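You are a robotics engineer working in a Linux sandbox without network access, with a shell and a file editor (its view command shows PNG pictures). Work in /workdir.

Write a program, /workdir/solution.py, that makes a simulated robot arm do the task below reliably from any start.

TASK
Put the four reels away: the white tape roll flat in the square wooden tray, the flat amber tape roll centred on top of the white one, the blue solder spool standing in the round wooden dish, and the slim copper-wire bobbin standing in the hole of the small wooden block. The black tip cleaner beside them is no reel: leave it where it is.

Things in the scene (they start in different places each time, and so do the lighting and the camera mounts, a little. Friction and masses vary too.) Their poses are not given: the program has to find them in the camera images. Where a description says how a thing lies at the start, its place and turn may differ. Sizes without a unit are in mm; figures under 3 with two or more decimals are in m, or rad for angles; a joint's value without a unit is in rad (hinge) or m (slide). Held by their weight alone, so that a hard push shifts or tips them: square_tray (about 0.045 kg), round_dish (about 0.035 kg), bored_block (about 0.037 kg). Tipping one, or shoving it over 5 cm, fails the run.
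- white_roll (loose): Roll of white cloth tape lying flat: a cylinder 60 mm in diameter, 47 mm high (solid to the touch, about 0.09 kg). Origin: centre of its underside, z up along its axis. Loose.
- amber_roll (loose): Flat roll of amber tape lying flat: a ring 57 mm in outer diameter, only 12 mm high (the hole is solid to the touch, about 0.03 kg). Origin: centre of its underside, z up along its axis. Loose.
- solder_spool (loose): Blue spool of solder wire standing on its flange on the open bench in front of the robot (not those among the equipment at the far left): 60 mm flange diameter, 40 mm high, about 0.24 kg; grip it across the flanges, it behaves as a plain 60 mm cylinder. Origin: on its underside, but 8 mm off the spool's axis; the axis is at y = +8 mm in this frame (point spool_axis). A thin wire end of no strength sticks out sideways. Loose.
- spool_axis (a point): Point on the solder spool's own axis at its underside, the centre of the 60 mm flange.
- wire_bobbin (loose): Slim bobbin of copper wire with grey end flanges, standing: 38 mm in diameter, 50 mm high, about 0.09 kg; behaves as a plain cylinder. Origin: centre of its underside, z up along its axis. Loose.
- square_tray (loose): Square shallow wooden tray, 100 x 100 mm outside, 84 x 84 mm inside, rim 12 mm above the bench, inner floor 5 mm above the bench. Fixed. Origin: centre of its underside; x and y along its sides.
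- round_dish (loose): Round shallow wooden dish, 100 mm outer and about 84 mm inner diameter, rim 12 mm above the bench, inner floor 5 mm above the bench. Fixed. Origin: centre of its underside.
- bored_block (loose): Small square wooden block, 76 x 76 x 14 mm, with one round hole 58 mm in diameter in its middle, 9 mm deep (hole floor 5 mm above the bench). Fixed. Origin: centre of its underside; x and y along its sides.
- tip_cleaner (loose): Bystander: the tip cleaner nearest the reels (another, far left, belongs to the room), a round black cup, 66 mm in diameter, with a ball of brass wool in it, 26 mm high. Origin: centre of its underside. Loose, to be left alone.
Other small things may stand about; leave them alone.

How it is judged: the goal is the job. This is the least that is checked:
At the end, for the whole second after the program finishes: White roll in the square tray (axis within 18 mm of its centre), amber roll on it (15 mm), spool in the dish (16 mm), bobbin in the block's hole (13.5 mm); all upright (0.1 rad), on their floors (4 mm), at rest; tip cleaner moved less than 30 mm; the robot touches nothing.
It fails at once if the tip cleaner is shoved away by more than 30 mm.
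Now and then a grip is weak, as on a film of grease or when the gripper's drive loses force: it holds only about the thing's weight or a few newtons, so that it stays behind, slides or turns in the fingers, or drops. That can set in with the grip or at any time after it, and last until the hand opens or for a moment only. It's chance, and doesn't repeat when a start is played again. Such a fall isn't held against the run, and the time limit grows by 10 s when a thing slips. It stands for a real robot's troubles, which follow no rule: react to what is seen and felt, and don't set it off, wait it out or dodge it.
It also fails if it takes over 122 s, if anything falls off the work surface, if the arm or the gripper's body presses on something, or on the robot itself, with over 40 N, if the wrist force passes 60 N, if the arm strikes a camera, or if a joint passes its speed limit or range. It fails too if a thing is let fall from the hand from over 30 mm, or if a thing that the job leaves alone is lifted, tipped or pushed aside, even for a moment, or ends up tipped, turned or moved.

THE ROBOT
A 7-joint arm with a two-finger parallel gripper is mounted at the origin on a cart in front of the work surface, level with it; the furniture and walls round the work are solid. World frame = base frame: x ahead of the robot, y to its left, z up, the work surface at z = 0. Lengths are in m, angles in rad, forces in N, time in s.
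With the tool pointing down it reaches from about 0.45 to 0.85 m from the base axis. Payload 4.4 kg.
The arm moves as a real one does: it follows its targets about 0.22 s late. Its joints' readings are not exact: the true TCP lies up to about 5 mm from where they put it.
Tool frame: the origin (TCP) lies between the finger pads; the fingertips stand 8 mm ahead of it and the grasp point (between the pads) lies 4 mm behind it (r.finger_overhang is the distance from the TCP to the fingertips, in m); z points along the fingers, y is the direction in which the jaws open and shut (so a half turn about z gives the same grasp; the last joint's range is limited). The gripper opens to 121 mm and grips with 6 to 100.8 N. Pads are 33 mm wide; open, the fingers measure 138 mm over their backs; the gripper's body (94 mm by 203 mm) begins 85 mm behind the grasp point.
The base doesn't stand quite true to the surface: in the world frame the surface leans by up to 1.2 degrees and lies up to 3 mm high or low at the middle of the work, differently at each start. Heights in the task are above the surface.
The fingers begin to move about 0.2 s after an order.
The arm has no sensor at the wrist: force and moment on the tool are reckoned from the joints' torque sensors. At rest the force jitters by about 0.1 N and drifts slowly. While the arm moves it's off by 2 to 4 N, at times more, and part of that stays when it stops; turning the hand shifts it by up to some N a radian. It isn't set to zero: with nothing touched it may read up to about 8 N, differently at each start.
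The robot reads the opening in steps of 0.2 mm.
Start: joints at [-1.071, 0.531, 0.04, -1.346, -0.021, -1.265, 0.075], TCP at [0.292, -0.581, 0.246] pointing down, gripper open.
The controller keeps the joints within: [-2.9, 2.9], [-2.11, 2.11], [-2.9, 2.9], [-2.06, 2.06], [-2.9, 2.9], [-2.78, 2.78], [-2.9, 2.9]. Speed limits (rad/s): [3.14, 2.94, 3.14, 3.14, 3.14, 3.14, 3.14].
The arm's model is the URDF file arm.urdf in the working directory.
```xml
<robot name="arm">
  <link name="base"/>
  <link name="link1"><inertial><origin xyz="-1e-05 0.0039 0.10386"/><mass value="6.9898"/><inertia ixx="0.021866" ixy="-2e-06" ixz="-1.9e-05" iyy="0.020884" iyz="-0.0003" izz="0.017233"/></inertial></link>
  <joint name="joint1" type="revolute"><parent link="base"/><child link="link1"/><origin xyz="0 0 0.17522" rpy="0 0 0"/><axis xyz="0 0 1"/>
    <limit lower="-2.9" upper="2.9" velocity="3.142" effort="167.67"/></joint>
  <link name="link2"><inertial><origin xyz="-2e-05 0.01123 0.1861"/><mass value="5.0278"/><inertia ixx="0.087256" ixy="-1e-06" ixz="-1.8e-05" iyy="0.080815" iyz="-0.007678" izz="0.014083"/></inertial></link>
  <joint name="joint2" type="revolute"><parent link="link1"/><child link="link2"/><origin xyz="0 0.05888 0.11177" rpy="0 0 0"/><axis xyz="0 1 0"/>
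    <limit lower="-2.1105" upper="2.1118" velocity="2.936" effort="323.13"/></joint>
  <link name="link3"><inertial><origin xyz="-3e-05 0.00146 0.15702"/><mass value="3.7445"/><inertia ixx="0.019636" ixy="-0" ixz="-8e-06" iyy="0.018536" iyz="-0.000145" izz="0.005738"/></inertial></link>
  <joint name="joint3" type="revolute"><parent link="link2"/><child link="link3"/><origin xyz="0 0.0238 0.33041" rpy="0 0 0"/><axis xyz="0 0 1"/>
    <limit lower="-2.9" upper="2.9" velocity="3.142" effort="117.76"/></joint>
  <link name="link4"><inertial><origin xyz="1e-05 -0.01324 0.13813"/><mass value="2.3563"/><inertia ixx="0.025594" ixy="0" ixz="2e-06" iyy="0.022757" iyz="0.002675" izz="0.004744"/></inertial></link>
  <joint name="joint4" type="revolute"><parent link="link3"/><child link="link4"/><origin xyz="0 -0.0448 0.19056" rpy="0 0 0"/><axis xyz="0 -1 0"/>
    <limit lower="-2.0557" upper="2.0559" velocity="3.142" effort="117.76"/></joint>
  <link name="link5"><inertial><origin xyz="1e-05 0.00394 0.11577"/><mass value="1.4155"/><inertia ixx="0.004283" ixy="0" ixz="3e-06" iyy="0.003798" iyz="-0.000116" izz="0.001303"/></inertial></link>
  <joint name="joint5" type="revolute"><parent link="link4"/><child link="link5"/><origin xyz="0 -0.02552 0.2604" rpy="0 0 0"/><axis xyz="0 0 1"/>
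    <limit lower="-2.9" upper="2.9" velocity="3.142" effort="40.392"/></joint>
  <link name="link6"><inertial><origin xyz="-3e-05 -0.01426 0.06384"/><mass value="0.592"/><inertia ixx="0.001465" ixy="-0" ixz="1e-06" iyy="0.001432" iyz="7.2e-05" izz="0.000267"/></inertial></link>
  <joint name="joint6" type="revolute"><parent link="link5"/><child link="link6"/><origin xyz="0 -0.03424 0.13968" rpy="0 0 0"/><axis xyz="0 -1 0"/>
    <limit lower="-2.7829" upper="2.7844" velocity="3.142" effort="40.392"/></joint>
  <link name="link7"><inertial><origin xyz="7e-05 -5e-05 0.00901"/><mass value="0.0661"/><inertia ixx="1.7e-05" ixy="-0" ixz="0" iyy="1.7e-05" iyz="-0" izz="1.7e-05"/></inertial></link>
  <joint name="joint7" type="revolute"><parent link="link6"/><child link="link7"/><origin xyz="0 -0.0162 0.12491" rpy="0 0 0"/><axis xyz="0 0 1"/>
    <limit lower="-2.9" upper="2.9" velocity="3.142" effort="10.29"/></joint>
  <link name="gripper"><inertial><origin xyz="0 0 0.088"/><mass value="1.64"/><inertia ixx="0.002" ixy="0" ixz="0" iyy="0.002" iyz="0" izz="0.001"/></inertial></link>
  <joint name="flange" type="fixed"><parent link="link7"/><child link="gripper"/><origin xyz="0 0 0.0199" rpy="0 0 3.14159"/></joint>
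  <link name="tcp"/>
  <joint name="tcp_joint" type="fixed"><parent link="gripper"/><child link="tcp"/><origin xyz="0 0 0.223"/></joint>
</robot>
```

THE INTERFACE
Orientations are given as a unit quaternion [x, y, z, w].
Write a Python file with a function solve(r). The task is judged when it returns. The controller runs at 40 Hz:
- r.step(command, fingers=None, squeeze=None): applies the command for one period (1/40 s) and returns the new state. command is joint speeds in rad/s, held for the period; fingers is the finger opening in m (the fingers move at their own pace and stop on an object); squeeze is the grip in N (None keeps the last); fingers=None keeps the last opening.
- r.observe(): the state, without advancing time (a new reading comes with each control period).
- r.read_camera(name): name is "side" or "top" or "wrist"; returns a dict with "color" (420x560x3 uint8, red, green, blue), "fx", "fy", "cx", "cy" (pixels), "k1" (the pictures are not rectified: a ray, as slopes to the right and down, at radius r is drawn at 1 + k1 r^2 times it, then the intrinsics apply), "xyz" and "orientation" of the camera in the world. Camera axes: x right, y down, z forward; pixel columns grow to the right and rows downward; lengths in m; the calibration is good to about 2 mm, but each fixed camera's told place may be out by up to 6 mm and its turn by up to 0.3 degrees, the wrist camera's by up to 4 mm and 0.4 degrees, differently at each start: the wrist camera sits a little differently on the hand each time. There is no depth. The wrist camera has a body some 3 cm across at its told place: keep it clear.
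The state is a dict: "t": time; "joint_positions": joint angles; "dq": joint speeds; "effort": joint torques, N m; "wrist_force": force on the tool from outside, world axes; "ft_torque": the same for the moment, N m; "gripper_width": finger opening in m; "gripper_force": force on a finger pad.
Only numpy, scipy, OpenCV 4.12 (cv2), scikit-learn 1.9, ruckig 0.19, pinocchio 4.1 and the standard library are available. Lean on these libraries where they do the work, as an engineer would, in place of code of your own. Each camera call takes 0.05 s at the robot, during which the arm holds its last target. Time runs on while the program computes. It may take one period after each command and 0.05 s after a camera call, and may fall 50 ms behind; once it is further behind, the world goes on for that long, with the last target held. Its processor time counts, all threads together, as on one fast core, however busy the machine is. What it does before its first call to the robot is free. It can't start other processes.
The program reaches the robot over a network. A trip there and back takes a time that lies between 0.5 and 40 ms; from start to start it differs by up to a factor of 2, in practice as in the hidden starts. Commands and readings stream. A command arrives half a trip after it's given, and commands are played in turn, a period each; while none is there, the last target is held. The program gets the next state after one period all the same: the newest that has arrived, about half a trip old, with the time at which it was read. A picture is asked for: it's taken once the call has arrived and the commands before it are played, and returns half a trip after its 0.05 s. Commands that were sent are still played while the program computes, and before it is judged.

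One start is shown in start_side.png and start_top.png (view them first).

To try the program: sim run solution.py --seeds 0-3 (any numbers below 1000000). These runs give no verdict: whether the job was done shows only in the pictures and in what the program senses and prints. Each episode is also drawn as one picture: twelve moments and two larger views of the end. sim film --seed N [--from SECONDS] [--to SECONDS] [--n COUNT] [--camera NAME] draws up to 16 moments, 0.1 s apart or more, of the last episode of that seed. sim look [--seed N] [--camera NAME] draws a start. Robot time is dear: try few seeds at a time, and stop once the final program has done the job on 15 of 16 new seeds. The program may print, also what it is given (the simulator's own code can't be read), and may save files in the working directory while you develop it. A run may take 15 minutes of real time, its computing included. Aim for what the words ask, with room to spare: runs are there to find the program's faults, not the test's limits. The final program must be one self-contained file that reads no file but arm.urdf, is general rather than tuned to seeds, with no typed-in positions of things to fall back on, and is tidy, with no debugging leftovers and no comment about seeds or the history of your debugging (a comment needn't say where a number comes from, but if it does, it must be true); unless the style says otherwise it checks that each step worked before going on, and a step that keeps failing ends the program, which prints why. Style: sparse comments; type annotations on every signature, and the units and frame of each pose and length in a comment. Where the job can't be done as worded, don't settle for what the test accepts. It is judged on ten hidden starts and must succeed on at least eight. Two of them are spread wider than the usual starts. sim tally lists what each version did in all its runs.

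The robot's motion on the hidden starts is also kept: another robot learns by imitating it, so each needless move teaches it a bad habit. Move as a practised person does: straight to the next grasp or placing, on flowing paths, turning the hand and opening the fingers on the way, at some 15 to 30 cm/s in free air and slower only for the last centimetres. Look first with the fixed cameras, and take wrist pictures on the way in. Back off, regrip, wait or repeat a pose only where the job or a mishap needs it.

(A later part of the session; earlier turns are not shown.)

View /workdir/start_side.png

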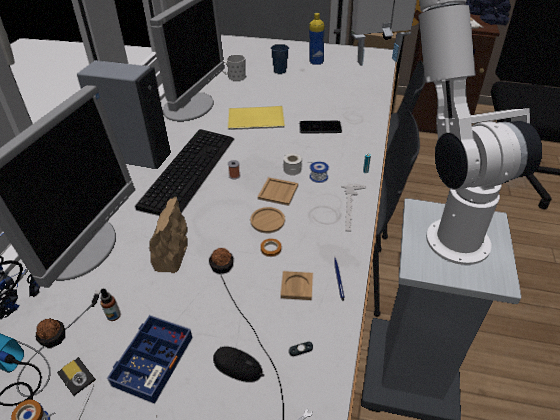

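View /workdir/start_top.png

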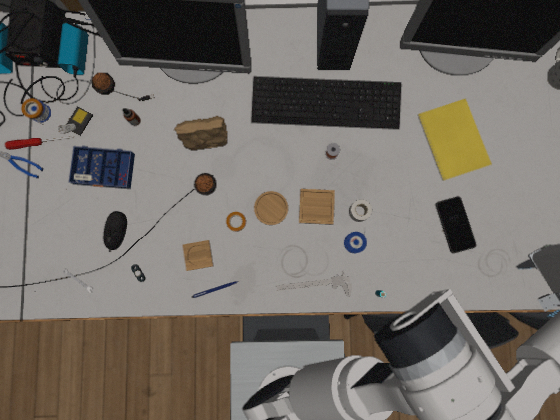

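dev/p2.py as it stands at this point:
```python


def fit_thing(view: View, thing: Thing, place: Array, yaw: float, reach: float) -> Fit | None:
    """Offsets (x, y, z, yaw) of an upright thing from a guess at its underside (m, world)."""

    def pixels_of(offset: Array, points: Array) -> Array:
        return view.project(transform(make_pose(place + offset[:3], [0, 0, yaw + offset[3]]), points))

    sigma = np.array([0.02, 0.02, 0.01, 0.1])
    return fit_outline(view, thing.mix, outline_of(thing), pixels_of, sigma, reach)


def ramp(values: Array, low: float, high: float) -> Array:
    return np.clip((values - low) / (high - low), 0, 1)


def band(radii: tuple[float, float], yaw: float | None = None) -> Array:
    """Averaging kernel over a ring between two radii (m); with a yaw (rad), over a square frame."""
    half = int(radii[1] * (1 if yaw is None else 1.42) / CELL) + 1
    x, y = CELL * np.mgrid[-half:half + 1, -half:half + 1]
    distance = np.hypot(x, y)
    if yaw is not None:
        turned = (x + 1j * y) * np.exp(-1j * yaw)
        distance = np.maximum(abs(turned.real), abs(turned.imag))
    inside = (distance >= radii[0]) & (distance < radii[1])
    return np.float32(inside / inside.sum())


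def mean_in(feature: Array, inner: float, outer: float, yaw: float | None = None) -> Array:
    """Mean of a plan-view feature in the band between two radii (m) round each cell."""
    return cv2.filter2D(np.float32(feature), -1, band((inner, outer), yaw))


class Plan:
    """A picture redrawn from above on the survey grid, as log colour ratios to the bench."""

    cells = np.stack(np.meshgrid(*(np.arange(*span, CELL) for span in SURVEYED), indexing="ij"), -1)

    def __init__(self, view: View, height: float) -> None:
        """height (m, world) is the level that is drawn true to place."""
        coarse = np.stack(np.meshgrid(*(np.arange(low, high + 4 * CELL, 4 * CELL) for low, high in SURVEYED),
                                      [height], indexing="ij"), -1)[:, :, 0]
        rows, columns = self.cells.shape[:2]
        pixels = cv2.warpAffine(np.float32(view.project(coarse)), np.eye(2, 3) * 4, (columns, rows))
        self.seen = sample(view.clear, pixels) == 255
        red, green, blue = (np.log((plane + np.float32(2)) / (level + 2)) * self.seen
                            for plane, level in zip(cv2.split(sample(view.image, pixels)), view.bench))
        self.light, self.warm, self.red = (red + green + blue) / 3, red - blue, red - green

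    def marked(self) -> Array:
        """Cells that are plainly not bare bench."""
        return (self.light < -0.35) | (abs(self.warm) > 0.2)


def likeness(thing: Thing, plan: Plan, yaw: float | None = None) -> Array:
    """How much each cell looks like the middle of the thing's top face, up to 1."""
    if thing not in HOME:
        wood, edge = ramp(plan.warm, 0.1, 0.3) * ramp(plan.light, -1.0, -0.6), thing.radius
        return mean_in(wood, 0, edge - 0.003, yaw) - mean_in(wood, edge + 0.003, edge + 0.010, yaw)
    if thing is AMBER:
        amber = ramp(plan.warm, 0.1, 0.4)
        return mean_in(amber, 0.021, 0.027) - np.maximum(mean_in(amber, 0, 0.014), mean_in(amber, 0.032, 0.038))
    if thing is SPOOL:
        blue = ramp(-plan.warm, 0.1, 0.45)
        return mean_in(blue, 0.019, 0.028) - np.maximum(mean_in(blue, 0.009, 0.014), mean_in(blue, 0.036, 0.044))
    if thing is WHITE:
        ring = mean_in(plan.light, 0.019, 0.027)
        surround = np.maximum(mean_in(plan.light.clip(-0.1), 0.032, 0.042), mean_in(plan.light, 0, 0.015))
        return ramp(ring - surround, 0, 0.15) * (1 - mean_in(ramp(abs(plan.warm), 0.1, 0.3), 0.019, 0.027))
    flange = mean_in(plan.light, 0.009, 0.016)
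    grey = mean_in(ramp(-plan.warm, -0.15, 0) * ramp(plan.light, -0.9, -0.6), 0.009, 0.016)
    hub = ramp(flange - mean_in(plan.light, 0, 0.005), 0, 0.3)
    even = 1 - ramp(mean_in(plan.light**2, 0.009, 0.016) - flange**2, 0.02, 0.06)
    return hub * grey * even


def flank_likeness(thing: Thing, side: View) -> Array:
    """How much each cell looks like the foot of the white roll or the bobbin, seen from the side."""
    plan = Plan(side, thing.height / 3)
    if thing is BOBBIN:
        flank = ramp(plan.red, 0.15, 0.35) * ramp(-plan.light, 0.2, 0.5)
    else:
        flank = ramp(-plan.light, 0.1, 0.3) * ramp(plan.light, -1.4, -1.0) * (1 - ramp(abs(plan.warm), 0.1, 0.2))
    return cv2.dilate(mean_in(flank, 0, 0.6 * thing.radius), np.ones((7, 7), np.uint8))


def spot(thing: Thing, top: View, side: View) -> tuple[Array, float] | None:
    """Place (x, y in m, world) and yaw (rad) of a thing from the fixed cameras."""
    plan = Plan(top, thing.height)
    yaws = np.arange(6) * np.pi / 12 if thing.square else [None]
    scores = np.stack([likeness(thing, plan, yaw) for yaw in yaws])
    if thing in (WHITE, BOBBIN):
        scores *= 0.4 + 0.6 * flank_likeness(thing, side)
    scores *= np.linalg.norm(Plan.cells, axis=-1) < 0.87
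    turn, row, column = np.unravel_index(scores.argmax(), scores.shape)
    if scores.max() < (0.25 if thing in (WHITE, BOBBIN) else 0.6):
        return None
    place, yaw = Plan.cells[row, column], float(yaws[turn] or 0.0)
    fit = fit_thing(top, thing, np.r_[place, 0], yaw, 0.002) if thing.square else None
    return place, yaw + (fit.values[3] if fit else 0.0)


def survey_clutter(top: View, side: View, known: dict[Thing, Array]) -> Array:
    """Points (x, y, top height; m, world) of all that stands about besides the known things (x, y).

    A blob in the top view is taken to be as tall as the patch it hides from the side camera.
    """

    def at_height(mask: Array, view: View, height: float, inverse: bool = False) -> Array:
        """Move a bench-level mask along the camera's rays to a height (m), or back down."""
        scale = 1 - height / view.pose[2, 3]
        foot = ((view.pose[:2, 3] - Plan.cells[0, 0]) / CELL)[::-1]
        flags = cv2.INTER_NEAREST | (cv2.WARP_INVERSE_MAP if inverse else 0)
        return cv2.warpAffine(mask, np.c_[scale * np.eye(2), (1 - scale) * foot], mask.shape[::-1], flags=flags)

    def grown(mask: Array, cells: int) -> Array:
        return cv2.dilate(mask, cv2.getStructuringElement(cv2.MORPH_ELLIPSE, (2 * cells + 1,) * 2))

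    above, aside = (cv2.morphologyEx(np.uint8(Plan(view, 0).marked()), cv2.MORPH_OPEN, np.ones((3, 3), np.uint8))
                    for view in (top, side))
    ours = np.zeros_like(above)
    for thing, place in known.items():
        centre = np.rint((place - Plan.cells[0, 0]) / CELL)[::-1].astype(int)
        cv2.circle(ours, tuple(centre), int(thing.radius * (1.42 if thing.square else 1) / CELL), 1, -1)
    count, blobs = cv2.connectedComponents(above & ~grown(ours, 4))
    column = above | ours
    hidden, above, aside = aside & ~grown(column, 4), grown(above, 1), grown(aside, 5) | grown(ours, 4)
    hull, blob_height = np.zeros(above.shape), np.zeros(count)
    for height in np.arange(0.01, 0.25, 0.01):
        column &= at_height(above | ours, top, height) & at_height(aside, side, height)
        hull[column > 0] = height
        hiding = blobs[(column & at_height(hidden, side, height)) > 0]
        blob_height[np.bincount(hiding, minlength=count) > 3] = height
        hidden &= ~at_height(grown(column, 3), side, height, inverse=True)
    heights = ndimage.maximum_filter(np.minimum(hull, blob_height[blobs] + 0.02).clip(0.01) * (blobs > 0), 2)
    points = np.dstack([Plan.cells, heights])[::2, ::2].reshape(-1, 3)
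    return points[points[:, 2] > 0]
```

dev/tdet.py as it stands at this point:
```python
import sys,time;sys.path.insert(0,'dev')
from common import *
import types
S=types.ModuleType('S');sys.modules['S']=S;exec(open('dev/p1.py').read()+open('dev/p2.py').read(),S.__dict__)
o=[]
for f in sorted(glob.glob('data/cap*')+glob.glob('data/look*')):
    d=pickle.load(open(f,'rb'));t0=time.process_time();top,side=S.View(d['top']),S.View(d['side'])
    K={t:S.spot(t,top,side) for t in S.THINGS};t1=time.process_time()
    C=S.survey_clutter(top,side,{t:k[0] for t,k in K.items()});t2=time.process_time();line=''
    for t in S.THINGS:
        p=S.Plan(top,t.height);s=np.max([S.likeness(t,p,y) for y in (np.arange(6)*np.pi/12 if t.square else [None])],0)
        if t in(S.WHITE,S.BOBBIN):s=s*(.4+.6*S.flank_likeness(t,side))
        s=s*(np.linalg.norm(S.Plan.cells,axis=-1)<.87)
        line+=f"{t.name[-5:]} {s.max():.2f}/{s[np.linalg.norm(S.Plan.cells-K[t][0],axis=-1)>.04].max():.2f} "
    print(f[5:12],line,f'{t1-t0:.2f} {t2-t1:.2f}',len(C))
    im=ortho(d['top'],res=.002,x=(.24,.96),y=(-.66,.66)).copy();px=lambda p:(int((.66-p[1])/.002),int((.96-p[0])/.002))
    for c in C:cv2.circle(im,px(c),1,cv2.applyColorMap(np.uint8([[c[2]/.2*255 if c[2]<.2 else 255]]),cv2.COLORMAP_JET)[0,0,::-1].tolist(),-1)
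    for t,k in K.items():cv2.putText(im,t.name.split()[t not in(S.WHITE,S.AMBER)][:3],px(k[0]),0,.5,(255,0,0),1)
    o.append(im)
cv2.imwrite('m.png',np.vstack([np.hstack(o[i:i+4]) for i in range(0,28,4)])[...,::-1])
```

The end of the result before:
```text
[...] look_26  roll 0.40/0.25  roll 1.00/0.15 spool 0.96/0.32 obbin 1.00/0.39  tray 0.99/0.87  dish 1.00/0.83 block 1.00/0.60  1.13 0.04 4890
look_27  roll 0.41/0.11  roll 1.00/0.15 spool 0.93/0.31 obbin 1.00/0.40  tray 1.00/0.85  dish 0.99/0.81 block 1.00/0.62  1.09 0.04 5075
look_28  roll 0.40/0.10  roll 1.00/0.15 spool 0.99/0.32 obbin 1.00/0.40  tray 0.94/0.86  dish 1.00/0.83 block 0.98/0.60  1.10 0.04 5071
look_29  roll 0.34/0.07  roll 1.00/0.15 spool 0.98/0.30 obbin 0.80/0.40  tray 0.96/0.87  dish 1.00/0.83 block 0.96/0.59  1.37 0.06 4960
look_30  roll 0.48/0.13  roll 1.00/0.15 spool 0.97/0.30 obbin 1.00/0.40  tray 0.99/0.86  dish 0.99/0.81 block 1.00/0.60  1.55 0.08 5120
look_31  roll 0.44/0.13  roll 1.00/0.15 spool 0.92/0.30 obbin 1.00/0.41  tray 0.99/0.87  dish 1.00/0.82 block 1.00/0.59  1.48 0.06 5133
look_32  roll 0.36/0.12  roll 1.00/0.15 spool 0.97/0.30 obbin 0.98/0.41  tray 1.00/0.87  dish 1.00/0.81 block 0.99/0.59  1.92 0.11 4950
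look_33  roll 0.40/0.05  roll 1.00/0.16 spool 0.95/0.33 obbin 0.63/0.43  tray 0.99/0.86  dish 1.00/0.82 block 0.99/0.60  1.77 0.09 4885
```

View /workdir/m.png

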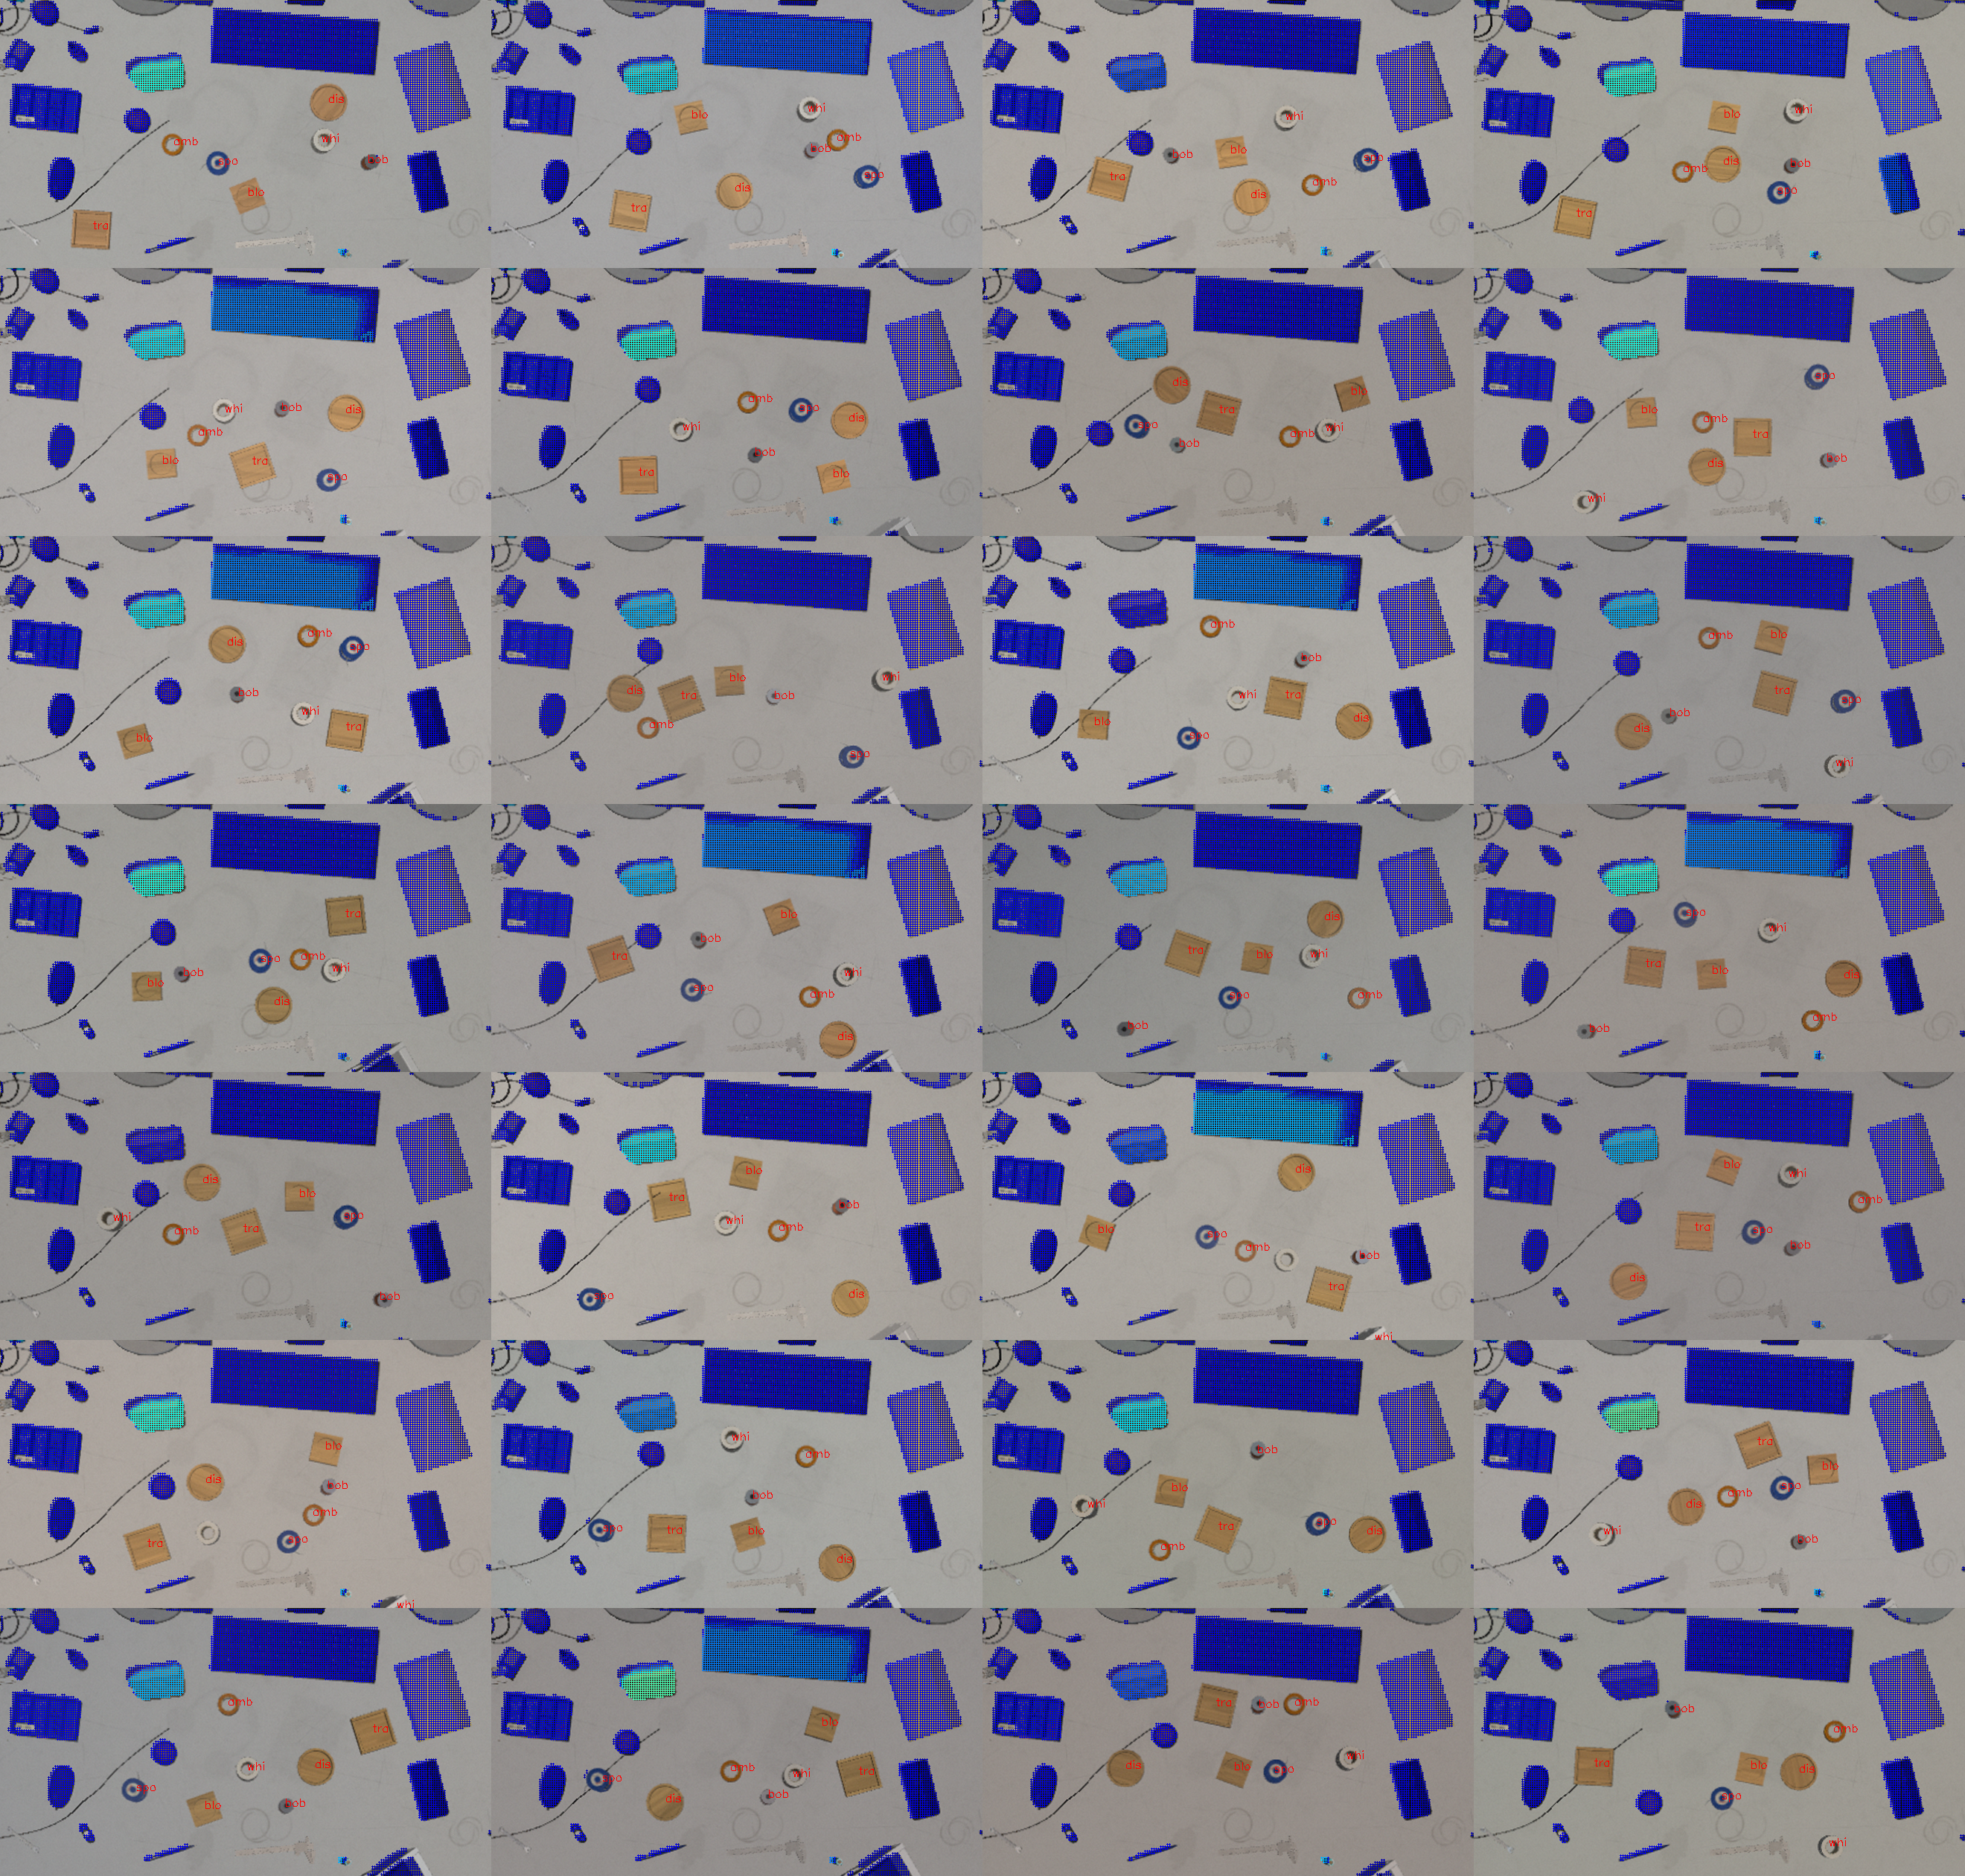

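```bash
cd /workdir; python3 - <<'E'
s=open('dev/p2.py').read()
a=s.index('    if thing is WHITE:\n        ring');b=s.index('def flank_likeness')
s=s[:a]+'''    hole, face = (0.014, (0.019, 0.026)) if thing is WHITE else (0.005, (0.009, 0.016))
    level = mean_in(plan.light, *face)
    even = 1 - ramp(mean_in(plan.light**2, *face) - level**2, 0.015, 0.06)
    if thing is WHITE:
        surround = np.maximum(mean_in(plan.light.clip(-0.1), 0.032, 0.042), mean_in(plan.light, 0, hole))
        return even * ramp(level - surround, 0, 0.08) * (1 - mean_in(ramp(abs(plan.warm), 0.1, 0.3), *face))
    grey = mean_in(ramp(-plan.warm, -0.15, 0) * ramp(plan.light, -0.9, -0.6), *face)
    return even * grey * ramp(level - mean_in(plan.light, 0, hole), 0, 0.25)


'''+s[b:]
s=s.replace("def flank_likeness(thing: Thing, side: View)","def side_likeness(thing: Thing, side: View)").replace("looks like the foot of the white roll or the bobbin, seen from the side","looks like the place of the white roll or the bobbin from the side, up to 1")
s=s.replace('''    return cv2.dilate(mean_in(flank, 0, 0.6 * thing.radius), np.ones((7, 7), np.uint8))
''','''    cues = mean_in(flank, 0, 0.6 * thing.radius), likeness(thing, Plan(side, thing.height))
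    flank, face = (cv2.dilate(np.float32(cue), np.ones((11, 11), np.uint8)) for cue in cues)
    return (0.3 + 0.7 * flank) * (0.4 + 0.6 * face)
''').replace("0.4 + 0.6 * flank_likeness(thing, side)","side_likeness(thing, side)")
s=s.replace('''        hiding = blobs[(column & at_height(hidden, side, height)) > 0]
''','''        hiding = near_blob[(grown(column, 3) & at_height(hidden, side, height)) > 0]
''').replace('''    column = above | ours
''','''    near_blob, column = ndimage.maximum_filter(blobs, 7), above | ours
''').replace("blob_height[blobs] + 0.02","1.3 * blob_height[blobs] + 0.02").replace("minlength=count) > 3]","minlength=count) > 8]")
open('dev/p2.py','w').write(s)
s=open('dev/tdet.py').read()
s=s.replace("(.4+.6*S.flank_likeness(t,side))","S.side_likeness(t,side)").replace(",len(C))",",C[np.linalg.norm(C[:,:2]-[.75,.23],axis=1)<.05,2].max().round(3),C[np.linalg.norm(C[:,:2]-[.8,-.1],axis=1)<.05,2].max().round(3))")
open('dev/tdet.py','w').write(s)
E
OPENBLAS_NUM_THREADS=1 python3 dev/tdet.py
```

View /workdir/m.png

```text
cap_0_8  roll 0.96/0.05  roll 1.00/0.22 spool 0.96/0.32 obbin 0.90/0.40  tray 0.97/0.86  dish 1.00/0.81 block 0.96/0.59  1.81 0.14 0.111 0.02
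cap_1_1  roll 0.95/0.11  roll 1.00/0.14 spool 0.95/0.30 obbin 0.97/0.48  tray 0.98/0.86  dish 1.00/0.83 block 1.00/0.60  2.12 0.12 0.124 0.046
cap_2_4  roll 0.87/0.06  roll 1.00/0.16 spool 0.92/0.30 obbin 0.97/0.28  tray 1.00/0.86  dish 1.00/0.82 block 0.96/0.60  1.27 0.05 0.111 0.02
cap_3_1  roll 0.96/0.09  roll 1.00/0.16 spool 0.97/0.31 obbin 0.97/0.78  tray 0.98/0.86  dish 1.00/0.82 block 0.99/0.60  1.28 0.05 0.111 0.046
look_10  roll 0.93/0.07  roll 1.00/0.14 spool 0.99/0.27 obbin 0.61/0.28  tray 0.99/0.87  dish 1.00/0.82 block 0.98/0.60  1.29 0.05 0.111 0.059
look_11  roll 0.62/0.05  roll 1.00/0.16 spool 0.97/0.30 obbin 0.95/0.29  tray 1.00/0.87  dish 1.00/0.82 block 1.00/0.60  1.45 0.07 0.124 0.02
look_12  roll 0.48/0.07  roll 1.00/0.17 spool 0.94/0.31 obbin 0.98/0.37  tray 1.00/0.87  dish 1.00/0.81 block 0.99/0.59  2.04 0.09 0.124 0.059
look_13  roll 0.65/0.03  roll 1.00/0.15 spool 0.93/0.23 obbin 0.98/0.43  tray 1.00/0.87  dish 1.00/0.82 block 0.97/0.59  1.77 0.05 0.124 0.059
look_14  roll 0.97/0.05  roll 1.00/0.15 spool 0.91/0.34 obbin 0.98/0.29  tray 0.97/0.87  dish 1.00/0.83 block 0.99/0.59  1.51 0.06 0.124 0.059
look_15  roll 0.34/0.07  roll 1.00/0.15 spool 0.98/0.25 obbin 1.00/0.27  tray 0.98/0.86  dish 1.00/0.81 block 1.00/0.60  1.34 0.05 0.124 0.059
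look_16  roll 0.60/0.07  roll 1.00/0.15 spool 0.98/0.31 obbin 1.00/0.29  tray 0.99/0.86  dish 1.00/0.82 block 0.98/0.61  2.16 0.10 0.124 0.059
look_17  roll 0.68/0.04  roll 1.00/0.16 spool 0.95/0.28 obbin 0.93/0.29  tray 1.00/0.86  dish 1.00/0.83 block 1.00/0.60  1.54 0.06 0.124 0.02
look_18  roll 0.89/0.06  roll 1.00/0.16 spool 0.98/0.34 obbin 0.99/0.27  tray 0.96/0.86  dish 1.00/0.82 block 1.00/0.61  1.53 0.07 0.124 0.059
look_19  roll 0.46/0.06  roll 1.00/0.17 spool 0.98/0.23 obbin 0.86/0.24  tray 0.98/0.86  dish 0.99/0.82 block 0.98/0.60  1.33 0.05 0.111 0.059
look_20  roll 0.85/0.13  roll 1.00/0.16 spool 0.97/0.32 obbin 0.96/0.29  tray 0.98/0.86  dish 1.00/0.82 block 0.98/0.65  1.37 0.05 0.124 0.072
look_21  roll 0.93/0.06  roll 1.00/0.14 spool 0.97/0.24 obbin 1.00/0.27  tray 0.94/0.86  dish 0.99/0.81 block 0.99/0.62  1.63 0.05 0.124 0.059
look_22  roll 0.71/0.04  roll 1.00/0.17 spool 0.96/0.30 obbin 0.68/0.30  tray 0.99/0.87  dish 1.00/0.82 block 1.00/0.59  1.41 0.05 0.124 0.059
look_23  roll 0.48/0.04  roll 1.00/0.23 spool 0.93/0.30 obbin 0.90/0.29  tray 0.99/0.87  dish 1.00/0.83 block 0.99/0.59  2.24 0.16 0.124 0.02
look_24  roll 0.62/0.13  roll 1.00/0.16 spool 0.95/0.30 obbin 1.00/0.27  tray 1.00/0.87  dish 1.00/0.83 block 0.98/0.60  1.36 0.05 0.124 0.072
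look_25  roll 0.79/0.04  roll 0.99/0.13 spool 0.96/0.23 obbin 0.97/0.29  tray 0.98/0.87  dish 1.00/0.82 block 0.98/0.59  1.41 0.05 0.124 0.02
look_26  roll 0.51/0.12  roll 1.00/0.15 spool 0.96/0.32 obbin 1.00/0.46  tray 0.99/0.87  dish 1.00/0.83 block 1.00/0.60  1.68 0.10 0.124 0.059
look_27  roll 0.88/0.07  roll 1.00/0.15 spool 0.93/0.31 obbin 1.00/0.29  tray 1.00/0.85  dish 0.99/0.81 block 1.00/0.62  1.32 0.05 0.124 0.059
look_28  roll 0.86/0.06  roll 1.00/0.15 spool 0.99/0.32 obbin 0.98/0.32  tray 0.94/0.86  dish 1.00/0.83 block 0.98/0.60  1.77 0.06 0.111 0.059
look_29  roll 0.71/0.05  roll 1.00/0.15 spool 0.98/0.30 obbin 0.76/0.28  tray 0.96/0.87  dish 1.00/0.83 block 0.96/0.59  1.42 0.05 0.124 0.059
look_30  roll 0.96/0.08  roll 1.00/0.15 spool 0.97/0.30 obbin 1.00/0.50  tray 0.99/0.86  dish 0.99/0.81 block 1.00/0.60  1.43 0.06 0.111 0.059
look_31  roll 0.85/0.08  roll 1.00/0.15 spool 0.92/0.30 obbin 0.98/0.37  tray 0.99/0.87  dish 1.00/0.82 block 1.00/0.59  1.28 0.04 0.111 0.059
look_32  roll 0.41/0.08  roll 1.00/0.15 spool 0.97/0.30 obbin 0.98/0.29  tray 1.00/0.87  dish 1.00/0.81 block 0.99/0.59  1.39 0.05 0.124 0.059
look_33  roll 0.76/0.06  roll 1.00/0.16 spool 0.95/0.33 obbin 0.57/0.30  tray 0.99/0.86  dish 1.00/0.82 block 0.99/0.60  1.65 0.09 0.124 0.072
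```

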